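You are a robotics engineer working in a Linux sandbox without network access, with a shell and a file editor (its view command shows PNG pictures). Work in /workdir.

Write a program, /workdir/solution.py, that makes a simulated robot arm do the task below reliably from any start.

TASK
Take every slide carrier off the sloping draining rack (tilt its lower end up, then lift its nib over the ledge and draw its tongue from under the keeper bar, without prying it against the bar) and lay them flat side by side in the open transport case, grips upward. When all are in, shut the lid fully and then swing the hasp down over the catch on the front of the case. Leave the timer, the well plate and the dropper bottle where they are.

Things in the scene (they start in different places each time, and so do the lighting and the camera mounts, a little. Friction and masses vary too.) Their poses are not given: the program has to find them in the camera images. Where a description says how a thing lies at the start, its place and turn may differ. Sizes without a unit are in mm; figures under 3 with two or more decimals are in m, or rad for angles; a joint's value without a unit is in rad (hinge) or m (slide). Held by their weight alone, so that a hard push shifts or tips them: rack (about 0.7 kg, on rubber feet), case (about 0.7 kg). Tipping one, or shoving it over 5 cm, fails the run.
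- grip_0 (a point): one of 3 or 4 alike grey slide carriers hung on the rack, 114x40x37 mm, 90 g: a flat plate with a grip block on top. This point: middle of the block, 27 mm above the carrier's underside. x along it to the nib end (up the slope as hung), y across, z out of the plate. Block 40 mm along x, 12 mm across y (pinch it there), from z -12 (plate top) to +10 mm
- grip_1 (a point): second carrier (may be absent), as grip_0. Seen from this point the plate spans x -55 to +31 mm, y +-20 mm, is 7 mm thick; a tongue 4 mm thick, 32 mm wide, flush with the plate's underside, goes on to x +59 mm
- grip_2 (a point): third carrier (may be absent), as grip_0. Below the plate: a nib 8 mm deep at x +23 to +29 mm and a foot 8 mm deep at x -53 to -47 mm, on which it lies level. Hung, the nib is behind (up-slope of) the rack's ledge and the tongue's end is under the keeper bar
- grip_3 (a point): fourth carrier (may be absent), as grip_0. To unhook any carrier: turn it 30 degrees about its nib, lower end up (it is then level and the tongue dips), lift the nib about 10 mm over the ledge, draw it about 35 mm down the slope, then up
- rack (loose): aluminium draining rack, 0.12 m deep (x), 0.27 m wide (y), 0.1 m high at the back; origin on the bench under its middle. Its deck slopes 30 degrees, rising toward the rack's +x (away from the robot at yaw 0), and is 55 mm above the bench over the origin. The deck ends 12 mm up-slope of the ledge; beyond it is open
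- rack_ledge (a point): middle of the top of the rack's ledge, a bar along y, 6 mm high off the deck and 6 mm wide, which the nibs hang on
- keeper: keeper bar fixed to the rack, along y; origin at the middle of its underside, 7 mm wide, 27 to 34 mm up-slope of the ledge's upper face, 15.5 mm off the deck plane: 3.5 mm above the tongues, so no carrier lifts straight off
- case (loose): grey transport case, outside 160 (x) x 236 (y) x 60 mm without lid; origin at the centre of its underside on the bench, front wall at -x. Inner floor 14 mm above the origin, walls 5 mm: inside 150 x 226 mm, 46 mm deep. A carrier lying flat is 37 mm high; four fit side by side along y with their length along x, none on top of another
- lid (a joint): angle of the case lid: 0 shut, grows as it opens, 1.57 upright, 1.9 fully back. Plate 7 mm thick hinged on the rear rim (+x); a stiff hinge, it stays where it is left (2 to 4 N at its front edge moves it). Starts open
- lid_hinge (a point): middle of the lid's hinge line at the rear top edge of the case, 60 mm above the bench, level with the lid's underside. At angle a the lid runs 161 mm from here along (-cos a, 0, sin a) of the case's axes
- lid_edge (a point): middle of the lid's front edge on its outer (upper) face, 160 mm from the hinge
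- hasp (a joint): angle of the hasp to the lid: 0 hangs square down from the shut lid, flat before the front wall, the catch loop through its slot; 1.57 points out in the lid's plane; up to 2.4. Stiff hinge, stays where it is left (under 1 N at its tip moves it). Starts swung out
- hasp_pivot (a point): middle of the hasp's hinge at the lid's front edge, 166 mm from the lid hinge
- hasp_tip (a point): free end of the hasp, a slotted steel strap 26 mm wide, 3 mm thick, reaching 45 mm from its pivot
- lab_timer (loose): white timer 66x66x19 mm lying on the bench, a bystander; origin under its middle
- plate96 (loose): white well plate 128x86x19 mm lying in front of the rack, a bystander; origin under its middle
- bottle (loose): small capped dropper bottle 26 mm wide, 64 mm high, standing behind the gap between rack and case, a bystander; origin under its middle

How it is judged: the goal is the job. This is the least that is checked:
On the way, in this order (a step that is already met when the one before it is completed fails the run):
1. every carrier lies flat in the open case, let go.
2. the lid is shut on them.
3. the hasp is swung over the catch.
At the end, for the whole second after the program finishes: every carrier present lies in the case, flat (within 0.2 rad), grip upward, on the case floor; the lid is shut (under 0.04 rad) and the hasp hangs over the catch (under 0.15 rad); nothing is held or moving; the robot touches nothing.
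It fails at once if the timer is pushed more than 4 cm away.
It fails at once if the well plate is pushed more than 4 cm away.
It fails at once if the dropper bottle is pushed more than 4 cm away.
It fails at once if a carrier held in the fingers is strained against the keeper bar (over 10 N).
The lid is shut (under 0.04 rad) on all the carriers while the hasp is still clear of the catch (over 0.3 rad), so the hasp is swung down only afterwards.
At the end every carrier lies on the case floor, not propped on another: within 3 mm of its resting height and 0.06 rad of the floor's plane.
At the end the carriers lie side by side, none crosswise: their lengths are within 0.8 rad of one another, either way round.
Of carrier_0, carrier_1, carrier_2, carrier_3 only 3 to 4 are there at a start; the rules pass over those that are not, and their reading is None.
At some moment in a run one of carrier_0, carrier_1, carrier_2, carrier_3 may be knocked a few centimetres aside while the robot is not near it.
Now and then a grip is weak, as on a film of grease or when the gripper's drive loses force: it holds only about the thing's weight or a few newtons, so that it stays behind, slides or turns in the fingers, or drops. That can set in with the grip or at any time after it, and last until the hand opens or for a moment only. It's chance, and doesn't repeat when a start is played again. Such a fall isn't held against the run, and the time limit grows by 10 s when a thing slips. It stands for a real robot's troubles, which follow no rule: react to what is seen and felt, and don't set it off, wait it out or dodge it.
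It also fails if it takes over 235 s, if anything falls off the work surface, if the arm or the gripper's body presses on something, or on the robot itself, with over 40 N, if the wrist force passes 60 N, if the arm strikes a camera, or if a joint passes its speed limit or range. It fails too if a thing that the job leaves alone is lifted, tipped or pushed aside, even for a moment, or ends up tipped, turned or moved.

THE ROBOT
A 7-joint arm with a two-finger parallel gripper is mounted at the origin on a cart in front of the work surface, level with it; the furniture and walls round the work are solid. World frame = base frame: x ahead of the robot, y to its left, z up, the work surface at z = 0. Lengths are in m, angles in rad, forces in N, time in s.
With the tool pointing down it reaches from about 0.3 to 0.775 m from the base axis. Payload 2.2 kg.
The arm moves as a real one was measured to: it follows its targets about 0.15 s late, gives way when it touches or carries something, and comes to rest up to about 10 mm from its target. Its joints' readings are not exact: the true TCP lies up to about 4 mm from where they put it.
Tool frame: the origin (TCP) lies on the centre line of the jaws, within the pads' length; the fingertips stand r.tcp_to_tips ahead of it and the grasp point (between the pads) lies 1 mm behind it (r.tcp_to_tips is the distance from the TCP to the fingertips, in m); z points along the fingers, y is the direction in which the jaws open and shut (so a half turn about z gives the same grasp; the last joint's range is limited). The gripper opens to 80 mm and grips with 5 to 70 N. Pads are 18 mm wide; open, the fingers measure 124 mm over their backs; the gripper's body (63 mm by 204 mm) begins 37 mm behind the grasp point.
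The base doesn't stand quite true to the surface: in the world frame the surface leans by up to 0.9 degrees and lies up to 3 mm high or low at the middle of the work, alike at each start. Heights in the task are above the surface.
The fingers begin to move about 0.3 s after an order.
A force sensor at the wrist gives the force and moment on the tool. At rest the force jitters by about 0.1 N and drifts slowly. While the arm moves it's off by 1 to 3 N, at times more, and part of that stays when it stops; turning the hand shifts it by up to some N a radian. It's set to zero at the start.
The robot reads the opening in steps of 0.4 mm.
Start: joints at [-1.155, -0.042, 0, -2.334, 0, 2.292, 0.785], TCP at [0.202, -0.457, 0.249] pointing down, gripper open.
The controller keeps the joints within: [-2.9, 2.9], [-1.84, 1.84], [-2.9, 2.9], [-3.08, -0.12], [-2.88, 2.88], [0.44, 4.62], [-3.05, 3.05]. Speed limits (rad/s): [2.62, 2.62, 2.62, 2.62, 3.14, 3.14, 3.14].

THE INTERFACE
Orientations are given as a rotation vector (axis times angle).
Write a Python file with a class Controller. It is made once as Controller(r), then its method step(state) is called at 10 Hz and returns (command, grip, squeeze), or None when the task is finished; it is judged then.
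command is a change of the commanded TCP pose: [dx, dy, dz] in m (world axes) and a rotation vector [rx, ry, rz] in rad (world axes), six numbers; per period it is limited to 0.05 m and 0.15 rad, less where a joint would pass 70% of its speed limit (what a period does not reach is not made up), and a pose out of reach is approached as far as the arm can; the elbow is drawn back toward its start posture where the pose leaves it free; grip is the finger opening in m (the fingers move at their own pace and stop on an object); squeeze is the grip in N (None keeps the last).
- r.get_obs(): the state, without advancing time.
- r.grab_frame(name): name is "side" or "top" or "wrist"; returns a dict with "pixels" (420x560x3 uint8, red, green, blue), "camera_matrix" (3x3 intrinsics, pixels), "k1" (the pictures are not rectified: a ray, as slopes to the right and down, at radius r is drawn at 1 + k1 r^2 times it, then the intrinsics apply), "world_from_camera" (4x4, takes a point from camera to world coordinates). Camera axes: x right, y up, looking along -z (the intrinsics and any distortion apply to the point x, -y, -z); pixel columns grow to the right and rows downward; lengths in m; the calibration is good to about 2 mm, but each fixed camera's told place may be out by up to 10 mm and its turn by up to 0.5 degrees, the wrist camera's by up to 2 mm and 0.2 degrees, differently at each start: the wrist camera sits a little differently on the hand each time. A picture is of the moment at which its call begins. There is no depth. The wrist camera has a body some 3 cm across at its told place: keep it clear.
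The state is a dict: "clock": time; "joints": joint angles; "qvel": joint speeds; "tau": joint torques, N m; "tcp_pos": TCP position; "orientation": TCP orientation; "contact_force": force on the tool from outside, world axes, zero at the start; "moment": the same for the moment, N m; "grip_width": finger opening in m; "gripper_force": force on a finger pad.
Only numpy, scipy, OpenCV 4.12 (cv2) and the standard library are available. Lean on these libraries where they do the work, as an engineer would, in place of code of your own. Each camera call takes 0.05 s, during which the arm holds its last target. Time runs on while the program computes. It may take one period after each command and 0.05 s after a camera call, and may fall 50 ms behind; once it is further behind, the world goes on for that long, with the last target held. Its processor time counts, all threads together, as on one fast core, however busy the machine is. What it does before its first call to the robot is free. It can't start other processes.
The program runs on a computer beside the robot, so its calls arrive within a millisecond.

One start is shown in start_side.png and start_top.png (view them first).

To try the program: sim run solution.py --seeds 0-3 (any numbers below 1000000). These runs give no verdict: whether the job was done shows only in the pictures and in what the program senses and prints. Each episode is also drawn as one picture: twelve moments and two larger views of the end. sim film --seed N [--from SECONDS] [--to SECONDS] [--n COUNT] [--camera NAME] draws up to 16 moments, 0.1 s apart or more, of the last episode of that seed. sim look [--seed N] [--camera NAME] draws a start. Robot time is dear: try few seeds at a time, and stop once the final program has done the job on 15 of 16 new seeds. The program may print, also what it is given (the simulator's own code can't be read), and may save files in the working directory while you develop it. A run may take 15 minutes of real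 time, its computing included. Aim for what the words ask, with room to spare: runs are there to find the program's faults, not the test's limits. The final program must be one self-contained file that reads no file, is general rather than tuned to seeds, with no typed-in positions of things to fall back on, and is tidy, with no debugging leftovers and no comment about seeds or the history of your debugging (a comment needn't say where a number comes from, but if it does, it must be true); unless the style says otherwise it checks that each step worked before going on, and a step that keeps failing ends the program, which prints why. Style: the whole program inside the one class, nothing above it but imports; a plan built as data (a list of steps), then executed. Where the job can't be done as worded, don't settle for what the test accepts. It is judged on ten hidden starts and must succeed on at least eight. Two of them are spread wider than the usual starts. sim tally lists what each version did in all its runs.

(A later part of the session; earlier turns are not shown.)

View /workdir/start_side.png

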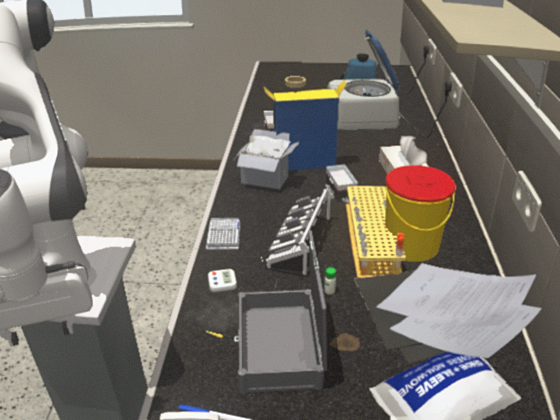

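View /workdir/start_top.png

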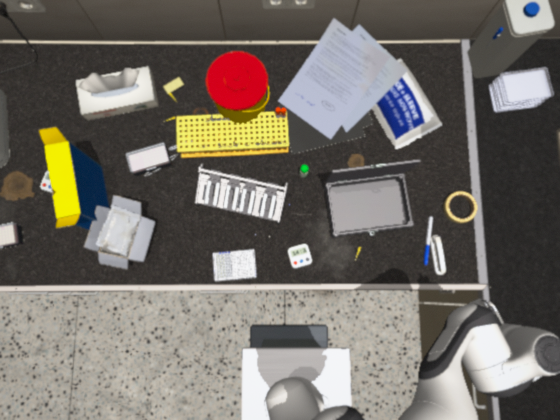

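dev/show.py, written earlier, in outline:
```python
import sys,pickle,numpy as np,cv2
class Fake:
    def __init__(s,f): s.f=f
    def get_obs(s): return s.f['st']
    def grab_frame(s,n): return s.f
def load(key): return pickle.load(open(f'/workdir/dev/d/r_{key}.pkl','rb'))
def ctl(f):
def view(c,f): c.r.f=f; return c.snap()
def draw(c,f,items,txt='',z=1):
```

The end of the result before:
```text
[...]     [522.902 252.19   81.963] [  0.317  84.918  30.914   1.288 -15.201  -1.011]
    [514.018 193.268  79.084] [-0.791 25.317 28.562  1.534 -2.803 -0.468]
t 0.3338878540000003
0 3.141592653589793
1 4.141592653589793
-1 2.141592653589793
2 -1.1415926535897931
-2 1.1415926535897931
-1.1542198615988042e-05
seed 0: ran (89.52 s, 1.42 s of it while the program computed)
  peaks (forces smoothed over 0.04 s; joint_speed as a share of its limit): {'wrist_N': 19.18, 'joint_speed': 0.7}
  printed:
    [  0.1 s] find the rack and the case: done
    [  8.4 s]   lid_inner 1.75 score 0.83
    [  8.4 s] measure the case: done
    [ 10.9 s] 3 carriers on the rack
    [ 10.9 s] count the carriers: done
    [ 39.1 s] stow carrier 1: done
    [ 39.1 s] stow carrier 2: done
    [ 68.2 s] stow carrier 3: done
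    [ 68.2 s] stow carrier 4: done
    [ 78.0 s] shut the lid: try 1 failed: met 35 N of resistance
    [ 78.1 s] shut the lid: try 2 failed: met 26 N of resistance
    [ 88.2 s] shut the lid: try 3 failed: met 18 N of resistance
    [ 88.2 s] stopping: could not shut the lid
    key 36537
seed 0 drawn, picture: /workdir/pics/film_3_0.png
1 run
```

```bash
cd /workdir/dev; python3 show.py 36537 3 4 5 6 7 8 9 14 15; cat > tr.py <<'E'
import sys
from show import *
fr,log,fits,notes=load(sys.argv[1]); c=ctl(fr[-1]); a,b=float(sys.argv[2]),float(sys.argv[3]); k=int(sys.argv[4]) if len(sys.argv)>4 else 1
F=c.case if len(sys.argv)<6 else c.rack
np.set_printoptions(formatter={'float':lambda x:f'{x:6.1f}'})
for st,w,trim,op in [l for l in log if a<=l[0]['clock']<=b][::k]:
    T=c.pose(*st['tcp_pos'],*st['orientation'])
    print(f"{st['clock']:6.2f}",c.within(F,T)[:3,3]*1e3,'e',c.change(w,T)*1e3,'F',st['contact_force'],f"w{st['grip_width']*1e3:.1f} g{st['gripper_force']:.0f}",'q',' '.join(f'{q:.2f}' for q in st['joints']))
E
python3 tr.py 36537 10 27 2 r;  python3 tr.py 36537 72 80 2
```

View /workdir/m.png

View /workdir/pics/film_3_0.png

```text
 10.07 [ -13.3  -24.6  220.4] e [ -13.3  -22.1    9.2  -11.6    1.6    5.0] F [   0.9   -2.1    0.5] w80.1 g0 q 0.05 0.04 0.24 -2.36 -0.14 2.53 -1.82
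 10.28 [ -14.0   12.1  214.2] e [  -9.3   -3.2    3.8   -6.7   -2.5   -8.6] F [  -0.1   -3.6    0.5] w80.1 g0 q 0.11 0.09 0.24 -2.31 -0.18 2.53 -1.69
 10.47 [  -9.0   24.5  207.9] e [  -2.4    8.3   -2.4   -0.4    1.0  -20.8] F [   1.6   -3.2    0.4] w80.1 g0 q 0.13 0.13 0.24 -2.28 -0.19 2.53 -1.66
 10.68 [  -2.5   19.3  207.3] e [   3.2    2.1   -3.0   -0.5   -0.2  -34.3] F [   1.5   -4.5    1.2] w80.1 g0 q 0.13 0.14 0.22 -2.27 -0.19 2.53 -1.66
 10.88 [  -1.2   18.0  207.6] e [   4.3    0.6   -2.7   -4.0   -1.3  -24.1] F [   1.1   -4.0    0.5] w80.1 g0 q 0.14 0.14 0.21 -2.27 -0.19 2.53 -1.67
 11.32 [  -1.2   18.1  206.8] e [  11.3    6.1    4.8    2.9   50.8   -5.3] F [   1.0   -4.1    1.1] w80.1 g0 q 0.16 0.14 0.19 -2.27 -0.19 2.53 -1.69
 11.52 [  -6.0    9.9  193.0] e [  21.3   11.0   10.5   12.5  126.9   12.2] F [   1.6   -3.9   -0.5] w73.7 g0 q 0.17 0.13 0.16 -2.34 -0.26 2.65 -1.66
 11.72 [ -19.2   -9.4  173.0] e [  21.2    6.2   15.5  -10.2  125.8   11.1] F [   0.4   -5.6    0.7] w54.4 g0 q 0.20 0.12 0.08 -2.46 -0.61 2.84 -1.37
 11.92 [ -32.6  -17.5  162.6] e [  13.3    5.4   24.4  -15.1   75.8    6.7] F [   2.3   -4.1    1.8] w34.4 g0 q 0.24 0.12 -0.01 -2.50 -1.05 2.93 -0.98
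 12.12 [ -44.4  -25.8  151.5] e [   0.4   -0.9   18.6  -11.9    8.7   -4.8] F [   0.7   -4.4    0.9] w30.2 g0 q 0.28 0.12 -0.07 -2.50 -1.43 2.96 -0.61
 12.32 [ -46.1  -28.2  145.1] e [  -1.6   -3.0   12.1    0.4  -16.9  -12.9] F [   1.0   -3.8    0.6] w29.9 g0 q 0.29 0.14 -0.09 -2.49 -1.58 2.97 -0.45
 12.52 [ -43.7  -26.2  143.2] e [   1.1   -1.4   10.2    6.3  -21.8  -11.9] F [   1.2   -3.2    0.8] w29.9 g0 q 0.29 0.16 -0.09 -2.47 -1.61 2.98 -0.41
 12.72 [ -43.4  -25.3  139.2] e [   1.5   -0.5    6.3    7.6  -14.7   -9.6] F [   0.8   -4.0    0.7] w29.9 g0 q 0.29 0.17 -0.09 -2.47 -1.61 2.98 -0.41
 12.92 [ -44.4  -24.5  135.5] e [   0.7    0.4    2.5    6.2   -7.9   -6.7] F [   1.0   -4.1    0.8] w29.9 g0 q 0.29 0.18 -0.09 -2.46 -1.61 2.98 -0.42
 13.17 [ -45.2  -23.7  132.6] e [  -1.2    1.5    1.7    1.3   -2.4    1.8] F [   1.0   -3.6    1.4] w29.9 g0 q 0.29 0.19 -0.09 -2.46 -1.61 2.98 -0.42
 13.37 [ -44.1  -23.5  129.9] e [  -6.0    2.3    9.2   -1.0    1.1    3.1] F [   0.9   -3.4    1.1] w29.9 g0 q 0.29 0.20 -0.09 -2.46 -1.61 2.98 -0.42
 13.57 [ -37.9  -25.3  119.1] e [  -8.5    0.7   12.8  -10.9    8.2    6.8] F [   0.4   -3.1    1.0] w29.9 g0 q 0.28 0.24 -0.09 -2.43 -1.64 2.98 -0.41
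 13.77 [ -27.9  -27.2  102.1] e [  -2.4   -2.3    2.0  -15.6    7.7    5.0] F [   0.7   -4.1    2.1] w29.9 g0 q 0.27 0.30 -0.08 -2.37 -1.72 2.98 -0.33
 13.97 [ -21.6  -24.0   92.5] e [   4.3   -0.1   -7.6   -6.9    3.2    3.4] F [   0.5   -3.8    1.4] w29.9 g0 q 0.24 0.34 -0.06 -2.34 -1.77 2.98 -0.27
 14.17 [ -20.7  -21.4   92.9] e [   5.6    2.4   -7.2    4.2   -0.3    2.8] F [   0.9   -3.4    1.4] w29.9 g0 q 0.22 0.35 -0.03 -2.33 -1.79 2.98 -0.25
 14.37 [ -20.9  -20.9   93.2] e [   5.5    2.9   -6.9   11.0    1.4    1.3] F [   0.8   -3.8    1.1] w29.9 g0 q 0.20 0.35 -0.02 -2.33 -1.79 2.99 -0.25
 14.57 [ -21.6  -21.0   94.6] e [   4.7    2.9   -5.5   15.6    1.3   -0.6] F [   1.3   -4.1    1.2] w29.9 g0 q 0.19 0.34 -0.00 -2.33 -1.79 2.99 -0.25
 14.77 [ -24.8  -22.2   98.3] e [   1.4    2.2   -1.8   18.8   -0.0   -2.1] F [   1.2   -3.6    1.5] w29.9 g0 q 0.18 0.32 0.01 -2.35 -1.79 2.99 -0.25
 14.97 [ -27.4  -23.6  101.7] e [  -1.4    1.2    1.6   17.0   -1.2    2.9] F [   0.8   -3.8    1.4] w29.9 g0 q 0.17 0.31 0.01 -2.36 -1.79 2.99 -0.26
 15.17 [ -28.2  -24.2  102.3] e [  -2.3    0.7    2.2   13.8    1.3    8.0] F [   0.7   -3.6    1.1] w29.9 g0 q 0.17 0.31 0.02 -2.36 -1.78 2.99 -0.28
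 15.37 [ -27.6  -24.5  102.2] e [  -1.8    0.4    2.1    9.0    2.2    7.0] F [   1.1   -3.8    0.8] w29.9 g0 q 0.16 0.31 0.02 -2.37 -1.77 2.98 -0.29
 15.57 [ -26.8  -24.8  102.0] e [  -1.0   -0.1    1.9    1.3   -0.6    2.5] F [   1.3   -3.9    0.9] w29.9 g0 q 0.16 0.31 0.02 -2.37 -1.76 2.97 -0.29
 15.77 [ -26.3  -25.1  101.8] e [  -1.1   -0.4    2.6   -3.4   -2.7   -0.3] F [   1.3   -3.9    1.2] w29.9 g0 q 0.16 0.31 0.02 -2.37 -1.76 2.96 -0.29
 15.97 [ -25.8  -26.0  101.7] e [  -3.4   -1.0    7.2   -6.2   -3.8   -2.6] F [   1.2   -3.4    0.9] w29.9 g0 q 0.16 0.31 0.03 -2.37 -1.76 2.96 -0.29
 16.17 [ -26.1  -28.4   96.7] e [  -8.5   -2.6    9.9  -10.7    3.4   -7.1] F [   0.6   -4.3    1.3] w29.9 g0 q 0.16 0.32 0.03 -2.36 -1.76 2.95 -0.29
 16.37 [ -21.5  -28.3   86.8] e [  -6.7   -2.8    4.7  -14.5   11.1   -3.0] F [   1.2   -5.0    1.0] w29.9 g0 q 0.15 0.35 0.03 -2.34 -1.78 2.95 -0.29
 16.57 [ -15.3  -25.8   78.1] e [  -0.7   -1.1   -2.9  -10.4    9.0    2.5] F [   1.1   -3.6    0.9] w29.9 g0 q 0.14 0.39 0.05 -2.30 -1.82 2.95 -0.26
 16.77 [ -13.5  -23.8   77.6] e [   1.5    0.6   -3.5   -2.6    2.3    4.5] F [   0.5   -3.8    1.0] w29.9 g0 q 0.12 0.40 0.06 -2.29 -1.84 2.95 -0.23
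 16.97 [ -11.9  -22.6   79.1] e [   3.2    1.5   -1.9    3.7   -2.3    2.9] F [   0.8   -4.2    1.0] w29.9 g0 q 0.11 0.40 0.07 -2.29 -1.85 2.95 -0.22
 17.17 [ -11.8  -22.4   79.5] e [   3.3    1.7   -1.6    7.4   -1.9    1.5] F [   1.0   -3.9    1.3] w29.9 g0 q 0.10 0.40 0.08 -2.29 -1.85 2.95 -0.22
 17.37 [ -11.9  -22.2   79.6] e [   3.3    1.9   -1.4   10.0   -1.4    0.6] F [   1.0   -3.9    0.9] w29.9 g0 q 0.09 0.40 0.09 -2.29 -1.85 2.95 -0.22
 17.57 [ -13.1  -22.7   78.8] e [   2.0    1.6   -2.2   10.3    1.1   -0.5] F [   0.9   -3.2    0.2] w29.9 g0 q 0.09 0.40 0.09 -2.29 -1.85 2.95 -0.22
 17.77 [ -14.1  -23.3   78.0] e [   0.9    1.2   -3.1    8.0    2.3   -1.8] F [   0.7   -3.8    0.8] w29.9 g0 q 0.09 0.40 0.10 -2.30 -1.85 2.94 -0.22
 17.97 [ -14.2  -23.5   77.9] e [   0.8    1.0   -3.2    6.3    1.6   -2.7] F [   0.9   -3.7    1.0] w29.9 g0 q 0.08 0.40 0.10 -2.30 -1.85 2.94 -0.22
 18.17 [ -14.2  -23.8   79.5] e [   0.8    0.7   -1.6    5.1   -1.3   -3.4] F [   1.1   -3.7    0.8] w29.9 g0 q 0.08 0.39 0.10 -2.30 -1.85 2.94 -0.22
 18.37 [ -14.5  -24.4   81.5] e [   0.3    0.1    0.4    2.3   -4.0   -1.5] F [   1.1   -4.0    1.4] w29.9 g0 q 0.08 0.39 0.10 -2.30 -1.85 2.94 -0.23
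 18.57 [ -15.0  -24.9   82.1] e [  -0.2   -0.3    1.1   -0.6   -4.4    1.3] F [   1.0   -3.7    1.3] w29.9 g0 q 0.08 0.38 0.11 -2.31 -1.85 2.94 -0.23
 18.77 [ -15.0  -25.0   82.1] e [  -0.3   -0.3    1.0   -1.3   -4.4    1.9] F [   0.9   -3.8    1.0] w23.8 g0 q 0.08 0.38 0.11 -2.31 -1.85 2.94 -0.23
 18.97 [ -15.0  -25.0   82.1] e [  -0.3   -0.3    1.0   -1.4   -4.4    1.9] F [   0.8   -3.5    1.1] w11.7 g30 q 0.08 0.38 0.11 -2.31 -1.85 2.94 -0.23
 19.22 [ -15.0  -25.0   82.1] e [  -0.3   -0.3    0.7   -2.9  -10.4    1.7] F [   1.2   -3.5    0.8] w11.7 g30 q 0.08 0.38 0.11 -2.31 -1.85 2.93 -0.23
 19.42 [ -14.8  -24.9   82.4] e [  -0.5   -0.1   -0.6  -12.5  -33.1   -0.9] F [  -0.5   -3.7    1.4] w11.7 g30 q 0.08 0.38 0.11 -2.31 -1.82 2.93 -0.26
 19.62 [ -12.9  -24.9   84.5] e [   0.8   -0.0   -1.1  -30.3  -51.6  -10.5] F [  -0.3   -3.0    1.3] w11.7 g30 q 0.07 0.38 0.11 -2.32 -1.69 2.94 -0.39
 19.82 [ -11.1  -25.6   87.3] e [   1.8   -0.7   -0.7  -29.9  -41.2  -11.7] F [  -0.9   -3.6    2.1] w11.7 g30 q 0.06 0.37 0.11 -2.34 -1.46 2.96 -0.62
 20.02 [ -10.1  -26.2   89.7] e [   1.9   -1.3   -0.4  -17.1  -25.7   -4.8] F [   0.7   -3.6    0.4] w11.7 g30 q 0.02 0.36 0.14 -2.36 -1.20 2.97 -0.88
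 20.22 [ -10.2  -25.7   91.3] e [   0.8   -0.6   -0.8    6.2  -20.3    4.8] F [   0.3   -4.2    0.6] w11.7 g30 q -0.04 0.36 0.21 -2.38 -0.98 2.97 -1.11
 20.42 [ -10.5  -24.7   92.5] e [  -0.2    0.6   -1.6   21.9  -26.4   10.2] F [   1.0   -3.8    0.3] w11.7 g30 q -0.09 0.36 0.27 -2.39 -0.80 2.95 -1.28
 20.62 [ -11.9  -25.2   93.9] e [  -2.8    0.5   -2.1   12.6  -28.0    7.3] F [   2.6   -3.7   -0.7] w11.7 g30 q -0.11 0.35 0.31 -2.39 -0.67 2.90 -1.40
 20.82 [ -11.5  -26.4   97.0] e [  -3.8   -0.6   -0.9   -4.2  -28.6    2.1] F [   0.8   -3.9   -0.9] w11.7 g30 q -0.12 0.34 0.34 -2.38 -0.55 2.83 -1.50
 21.02 [  -9.0  -27.0  100.0] e [  -2.7   -1.4    0.3  -15.0  -28.7   -0.9] F [   0.9   -3.5   -0.6] w11.7 g30 q -0.12 0.34 0.36 -2.35 -0.45 2.77 -1.58
 21.22 [  -6.9  -27.7  103.5] e [  -2.1   -2.2    2.0  -19.1  -29.1   -0.9] F [   2.3   -4.3   -0.3] w11.7 g30 q -0.12 0.34 0.36 -2.32 -0.36 2.70 -1.66
 21.42 [  -6.1  -28.6  107.0] e [  -2.6   -3.0    3.9  -17.4  -23.4    0.7] F [   1.2   -3.2   -0.4] w11.7 g30 q -0.12 0.34 0.37 -2.30 -0.28 2.63 -1.74
 21.62 [  -5.0  -28.3  107.4] e [  -1.9   -2.8    3.8   -6.3   -2.6    2.3] F [   1.3   -3.5   -1.0] w11.7 g30 q -0.12 0.35 0.37 -2.27 -0.22 2.59 -1.79
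 21.82 [  -4.3  -24.8  103.9] e [  -0.7    0.5    0.3    9.3   16.1    3.7] F [   2.2   -3.4   -1.0] w11.7 g30 q -0.12 0.37 0.37 -2.25 -0.19 2.57 -1.82
 22.02 [  -4.5  -22.8  101.5] e [  -0.6    2.5   -2.1   10.5   20.4    3.3] F [   1.3   -3.6   -1.0] w11.7 g30 q -0.10 0.37 0.35 -2.25 -0.18 2.57 -1.82
 22.22 [  -4.1  -22.7  100.8] e [  -0.2    2.6   -2.8    4.3   19.7    2.0] F [  -3.1   -4.1    4.7] w11.7 g30 q -0.07 0.37 0.32 -2.25 -0.17 2.57 -1.82
 22.42 [  -4.1  -22.6  101.0] e [  -0.1    2.7   -2.6   -1.4   18.3    0.4] F [  -2.0   -2.7    2.3] w11.7 g30 q -0.05 0.37 0.30 -2.25 -0.17 2.57 -1.82
 22.62 [  -3.0  -24.3  101.7] e [   0.6    0.8   -1.9   -6.0   16.1   -0.1] F [  -0.8   -3.2    1.2] w11.7 g30 q -0.02 0.37 0.28 -2.25 -0.16 2.57 -1.83
 22.82 [  -1.1  -25.9  102.8] e [   2.3   -1.0   -0.8   -6.2   11.2   -0.7] F [   0.3   -3.0    0.2] w11.7 g30 q -0.01 0.36 0.26 -2.25 -0.15 2.58 -1.84
 23.02 [  -1.0  -25.9  102.9] e [   2.5   -1.1   -0.7   -3.1    4.3   -0.8] F [   0.4   -3.7    0.2] w11.7 g30 q 0.01 0.36 0.24 -2.25 -0.14 2.59 -1.85
 23.22 [  -1.8  -25.4  102.6] e [   1.7   -0.4   -1.0    0.3   -1.6   -0.2] F [   1.1   -3.5   -1.0] w11.7 g30 q 0.02 0.36 0.23 -2.26 -0.12 2.60 -1.86
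 23.42 [  -3.1  -24.9  102.7] e [   0.5    0.2   -0.9    1.3   -2.8    0.3] F [   1.1   -3.5   -1.0] w11.7 g30 q 0.04 0.35 0.22 -2.26 -0.11 2.61 -1.86
 23.67 [  -3.5  -25.0  104.1] e [   0.1    0.2   -1.4    1.0   -4.0    0.2] F [   0.6   -3.7   -1.4] w11.7 g30 q 0.05 0.35 0.20 -2.27 -0.10 2.61 -1.87
 23.87 [  -2.8  -25.0  106.1] e [   0.8    0.1   -1.9    2.0   -7.2   -0.3] F [   1.1   -3.5   -1.1] w11.7 g30 q 0.06 0.34 0.19 -2.27 -0.09 2.61 -1.88
 24.07 [  -2.2  -24.8  108.7] e [   1.4    0.3    0.0    3.1  -11.0   -0.4] F [   0.8   -3.4   -1.2] w11.7 g30 q 0.08 0.34 0.18 -2.27 -0.08 2.61 -1.88
 24.27 [  -2.6  -24.8  109.2] e [   1.0    0.3    0.6    3.0  -11.2   -0.4] F [   1.4   -3.7   -0.8] w11.7 g30 q 0.09 0.33 0.17 -2.27 -0.08 2.61 -1.89
 24.47 [  -2.9  -25.0  108.8] e [   0.7    0.1    0.1    2.6  -10.2   -0.4] F [   1.2   -3.9   -0.9] w11.7 g30 q 0.10 0.33 0.16 -2.27 -0.07 2.61 -1.89
 24.72 [  -3.3  -25.0  108.3] e [   3.2   -0.2   -0.3    2.2   -4.7   -1.0] F [   0.9   -3.9   -1.1] w11.7 g30 q 0.11 0.33 0.15 -2.27 -0.06 2.61 -1.90
 24.92 [  -7.2  -24.8  107.4] e [   6.2   -0.5   -1.4    0.2   10.1   -1.0] F [   1.6   -3.6   -1.2] w11.7 g30 q 0.12 0.33 0.14 -2.28 -0.06 2.61 -1.90
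 25.12 [ -16.7  -25.1  107.7] e [   4.5   -0.5   -0.6   -4.8   23.9    4.3] F [   1.0   -4.1   -1.5] w11.7 g30 q 0.13 0.31 0.14 -2.31 -0.06 2.61 -1.90
 25.32 [ -27.1  -26.0  109.2] e [   1.7   -1.0    1.9   -8.0   25.4    9.9] F [   1.0   -4.2   -0.7] w11.7 g30 q 0.15 0.29 0.13 -2.34 -0.06 2.61 -1.90
 25.52 [ -35.0  -26.4  108.2] e [   0.6   -1.3    1.9   -4.2   11.7   12.2] F [   1.6   -4.3   -1.6] w11.7 g30 q 0.16 0.27 0.12 -2.38 -0.05 2.65 -1.90
 25.72 [ -39.9  -26.4  106.2] e [  -1.4   -0.9    0.3    0.5   -0.6   12.1] F [   0.4   -3.3   -1.1] w11.7 g30 q 0.17 0.26 0.11 -2.40 -0.05 2.68 -1.90
 25.92 [ -40.6  -26.1  105.9] e [  -1.1   -0.7   -1.8    2.6   -6.5    8.1] F [   1.3   -3.6   -1.1] w11.7 g30 q 0.18 0.26 0.11 -2.41 -0.04 2.69 -1.89
 26.12 [ -39.6  -25.1  108.8] e [   3.5   -0.4   -8.3    4.2  -11.9    2.1] F [   1.7   -4.4   -1.0] w11.7 g30 q 0.19 0.25 0.10 -2.41 -0.04 2.69 -1.89
 26.32 [ -38.7  -22.6  119.4] e [   7.4    1.6  -13.3    8.9  -27.6   -1.7] F [   1.5   -4.1   -1.7] w11.7 g30 q 0.19 0.23 0.10 -2.41 -0.03 2.69 -1.89
 26.52 [ -41.8  -23.1  137.7] e [   4.2    1.5   -5.1    5.2  -23.4   -4.5] F [   1.1   -2.7   -1.0] w11.7 g30 q 0.20 0.18 0.10 -2.42 -0.02 2.64 -1.89
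 26.72 [ -46.4  -25.7  151.2] e [  -0.8   -0.3    6.3   -1.4   -9.0   -8.1] F [   0.9   -3.9   -0.4] w11.7 g30 q 0.21 0.14 0.09 -2.42 -0.02 2.59 -1.89
 26.92 [ -48.7  -28.3  151.5] e [  -5.5    9.2    0.7   -2.3   13.9  -22.2] F [   0.9   -2.8   -1.2] w11.7 g30 q 0.21 0.13 0.09 -2.43 -0.01 2.57 -1.89
 72.02 [ 152.4   61.8  249.1] e [  12.6    1.0   -4.6   12.3   10.6  -23.2] F [  -1.5   -4.3    0.4] w0.4 g0 q -0.16 0.45 0.07 -1.63 -0.02 2.09 -0.92
 72.22 [ 151.4   60.7  253.2] e [  11.6   -0.1   -0.6    2.4    8.4   -3.2] F [  -1.0   -4.0   -0.1] w0.4 g0 q -0.16 0.44 0.07 -1.64 -0.03 2.09 -0.94
 72.42 [ 147.0   60.9  255.2] e [   7.1   -0.3    1.4   -2.4   11.2    6.9] F [  -1.4   -4.7   -0.7] w0.4 g0 q -0.15 0.43 0.06 -1.65 -0.03 2.09 -0.95
 72.62 [ 141.5   61.2  255.0] e [   1.7   -0.4    1.1   -4.4   17.8    8.1] F [  -2.1   -4.2    0.3] w0.4 g0 q -0.15 0.42 0.06 -1.67 -0.03 2.09 -0.95
 72.82 [ 136.9   61.3  254.6] e [  -2.9   -0.6    0.7   -6.1   22.5    7.4] F [  -1.6   -4.4    0.3] w0.4 g0 q -0.15 0.41 0.05 -1.69 -0.03 2.09 -0.95
 73.02 [ 136.6   61.1  254.4] e [  -3.2   -0.8    0.4   -8.2   12.3    7.3] F [  -1.3   -3.9   -0.4] w0.4 g0 q -0.15 0.40 0.05 -1.70 -0.03 2.10 -0.95
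 73.22 [ 138.1   60.9  253.7] e [  -1.7   -1.0   -0.2   -9.8    1.4    7.4] F [  -1.5   -4.1   -0.1] w0.4 g0 q -0.14 0.40 0.05 -1.71 -0.03 2.12 -0.95
 73.42 [ 138.9   60.7  253.4] e [  -0.9   -1.1    4.9  -10.8   -3.4    7.4] F [  -1.6   -4.6    0.4] w0.4 g0 q -0.14 0.40 0.05 -1.71 -0.03 2.13 -0.95
 73.62 [ 136.9   61.0  248.3] e [  -2.8   -0.9   12.2  -10.5   -2.6    7.2] F [  -2.1   -4.8    1.7] w0.4 g0 q -0.14 0.40 0.05 -1.72 -0.03 2.14 -0.95
 73.82 [ 134.4   62.1  235.1] e [  -5.2   -0.1   13.3   -5.4   -1.3    4.3] F [  -1.1   -3.7    1.1] w0.4 g0 q -0.14 0.41 0.05 -1.75 -0.03 2.17 -0.95
 74.02 [ 136.0   62.3  216.0] e [  -3.3    0.2    6.7    0.0   -0.9    1.1] F [  -1.5   -4.1    0.3] w0.4 g0 q -0.14 0.44 0.05 -1.75 -0.02 2.20 -0.95
 74.22 [ 138.2   62.0  201.6] e [  -0.9    0.1   -2.3    2.2   -1.9   -0.4] F [  -1.8   -4.5   -0.4] w0.4 g0 q -0.14 0.46 0.04 -1.75 -0.02 2.23 -0.95
 74.42 [ 139.2   61.9  199.6] e [   0.1    0.1   -4.3    1.6   -4.3   -0.3] F [  -2.0   -4.2    0.3] w0.4 g0 q -0.14 0.47 0.04 -1.75 -0.02 2.24 -0.95
 74.62 [ 141.3   61.6  202.0] e [   2.1   -0.0   -1.9    0.3   -9.5   -0.1] F [  -1.4   -4.1    0.5] w0.4 g0 q -0.14 0.47 0.04 -1.75 -0.02 2.24 -0.95
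 74.82 [ 142.0   61.4  202.9] e [   2.9   -0.2   -0.9   -0.7  -11.6   -0.1] F [  -1.6   -4.1    0.2] w0.4 g0 q -0.14 0.47 0.04 -1.75 -0.02 2.24 -0.95
 75.02 [ 142.0   61.3  202.9] e [   2.9   -0.4   -0.9   -1.3  -11.6   -0.3] F [  -1.6   -4.1    0.1] w0.4 g0 q -0.13 0.47 0.04 -1.75 -0.02 2.24 -0.95
 75.22 [ 142.0   61.2  202.9] e [   2.9   -0.4   -0.9   -1.2  -11.6   -0.7] F [  -1.5   -4.1   -0.1] w0.4 g0 q -0.13 0.47 0.04 -1.75 -0.02 2.24 -0.95
 75.42 [ 141.7   61.3  202.8] e [   2.6   -0.3   -1.1   -0.9  -10.2   -1.1] F [  -1.5   -4.2    0.3] w0.4 g0 q -0.13 0.47 0.03 -1.75 -0.02 2.23 -0.95
 75.62 [ 140.5   61.6  202.3] e [   2.9   -0.0   -1.8   -0.2   -4.2   -1.5] F [  -1.7   -4.4    0.7] w0.4 g0 q -0.13 0.47 0.03 -1.75 -0.02 2.23 -0.95
 75.82 [ 139.3   61.4  202.6] e [   9.0    0.2   -2.7   -0.1    0.6   -2.2] F [  -1.5   -4.1    0.6] w0.4 g0 q -0.13 0.46 0.03 -1.75 -0.02 2.22 -0.95
 76.02 [ 133.5   60.9  204.5] e [  14.8    0.2   -2.7   -0.5    6.6   -4.5] F [  -0.2   -4.1   -1.0] w0.4 g1 q -0.13 0.45 0.03 -1.76 -0.02 2.22 -0.95
 76.22 [ 120.9   62.7  206.8] e [  13.8    1.9   -1.6    0.7   17.5   -6.4] F [   0.5   -2.8   -1.8] w0.4 g1 q -0.13 0.41 0.03 -1.81 -0.02 2.22 -0.95
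 76.42 [ 105.2   63.3  209.1] e [   9.8    2.2    0.4    0.5   30.5   -8.5] F [  -0.4   -1.9   -0.6] w0.4 g1 q -0.13 0.37 0.03 -1.86 -0.01 2.22 -0.95
 76.62 [  91.1   63.3  209.6] e [   7.5    2.0    1.6   -0.2   29.3   -6.5] F [  -1.3   -3.2   -0.2] w0.4 g1 q -0.13 0.33 0.02 -1.92 -0.01 2.24 -0.96
 76.82 [  79.0   63.3  209.5] e [   7.0    2.0    3.3   -1.3   19.0   -3.3] F [   0.9   -2.5    2.1] w0.4 g1 q -0.13 0.30 0.02 -1.98 -0.01 2.27 -0.97
 77.02 [  67.8   63.4  209.3] e [   7.2    2.0    6.0   -2.0    7.8   -0.7] F [   1.7   -2.5    2.5] w0.4 g2 q -0.13 0.26 0.01 -2.04 -0.01 2.31 -0.98
 77.22 [  57.5   63.6  208.9] e [   8.0    2.3    9.5   -2.4   -2.6    1.1] F [   2.3   -1.4    8.3] w0.4 g3 q -0.13 0.23 0.01 -2.08 -0.00 2.34 -0.98
 77.42 [  46.7   62.2  206.5] e [   8.0    0.9   12.0   -3.8   -8.9    2.0] F [   3.0   -4.0    8.9] w0.4 g3 q -0.13 0.21 0.00 -2.13 -0.00 2.36 -0.99
 77.62 [  36.8   60.1  206.0] e [   8.5   -1.1   17.3   -5.3  -15.1    2.2] F [   2.0   -4.4   16.5] w0.4 g6 q -0.14 0.18 0.00 -2.17 -0.00 2.38 -1.00
 77.82 [  23.9   58.9  200.8] e [   5.5   -2.5   18.7   -4.7  -10.5    1.6] F [   1.5   -5.3   10.1] w0.4 g3 q -0.14 0.16 -0.00 -2.22 -0.00 2.40 -1.00
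 78.02 [   5.0   62.6  179.6] e [  -3.9    0.4    4.1    1.2   12.4    1.0] F [  -9.0   -8.8   33.9] w0.4 g2 q -0.14 0.16 -0.00 -2.28 0.00 2.44 -1.01
 78.22 [   0.2   61.6  179.4] e [  -2.3   -0.4   -6.0    0.3    1.9   -0.5] F [   1.1   -4.7    2.2] w0.4 g1 q -0.15 0.15 -0.00 -2.29 0.00 2.45 -1.01
 78.42 [  -2.1   61.8  181.8] e [  -4.7   -0.4  -32.8    0.5   -0.6   -1.2] F [  -1.6   -3.8   -0.9] w0.4 g0 q -0.15 0.14 -0.00 -2.30 0.00 2.45 -1.01
 78.62 [   1.9   60.9  215.5] e [  -1.1   -0.9  -45.7   -2.5  -22.8   -1.1] F [  -2.0   -4.8   -0.6] w0.4 g0 q -0.15 0.08 -0.00 -2.29 0.00 2.39 -1.01
 78.82 [   2.9   60.9  274.3] e [  -7.2   -1.3  -27.1   -2.6  -26.6   -0.8] F [  -1.0   -3.7    2.3] w0.4 g0 q -0.15 -0.01 -0.00 -2.23 0.00 2.25 -1.01
 79.02 [   8.4   60.5  316.3] e [ -31.8   -3.5   -1.9   -1.4  -20.0    1.0] F [  -4.2   -4.9    1.4] w0.4 g0 q -0.15 -0.05 -0.00 -2.15 0.00 2.14 -1.01
 79.22 [  36.9   62.8  330.4] e [ -44.3   -2.2   23.8    0.2  -17.0   14.5] F [  -3.0   -3.1    0.9] w0.4 g0 q -0.14 0.02 0.01 -2.04 0.00 2.08 -1.01
 79.42 [  79.9   64.6  304.7] e [ -35.3    0.2   26.0    6.1    3.9   15.7] F [   0.0   -5.0    1.5] w0.4 g0 q -0.13 0.18 0.02 -1.90 0.00 2.08 -0.99
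 79.62 [ 115.3   63.8  267.9] e [ -20.6    0.5    9.7   11.8   29.1    6.5] F [  -0.2   -4.7   -1.0] w0.4 g0 q -0.12 0.33 0.02 -1.77 0.00 2.08 -0.98
 79.82 [ 137.5   62.9  247.7] e [  -2.3    1.0   -6.2   13.8   34.1   -1.2] F [  -0.9   -4.4   -0.7] w0.4 g0 q -0.12 0.42 0.02 -1.68 0.00 2.08 -0.96
```

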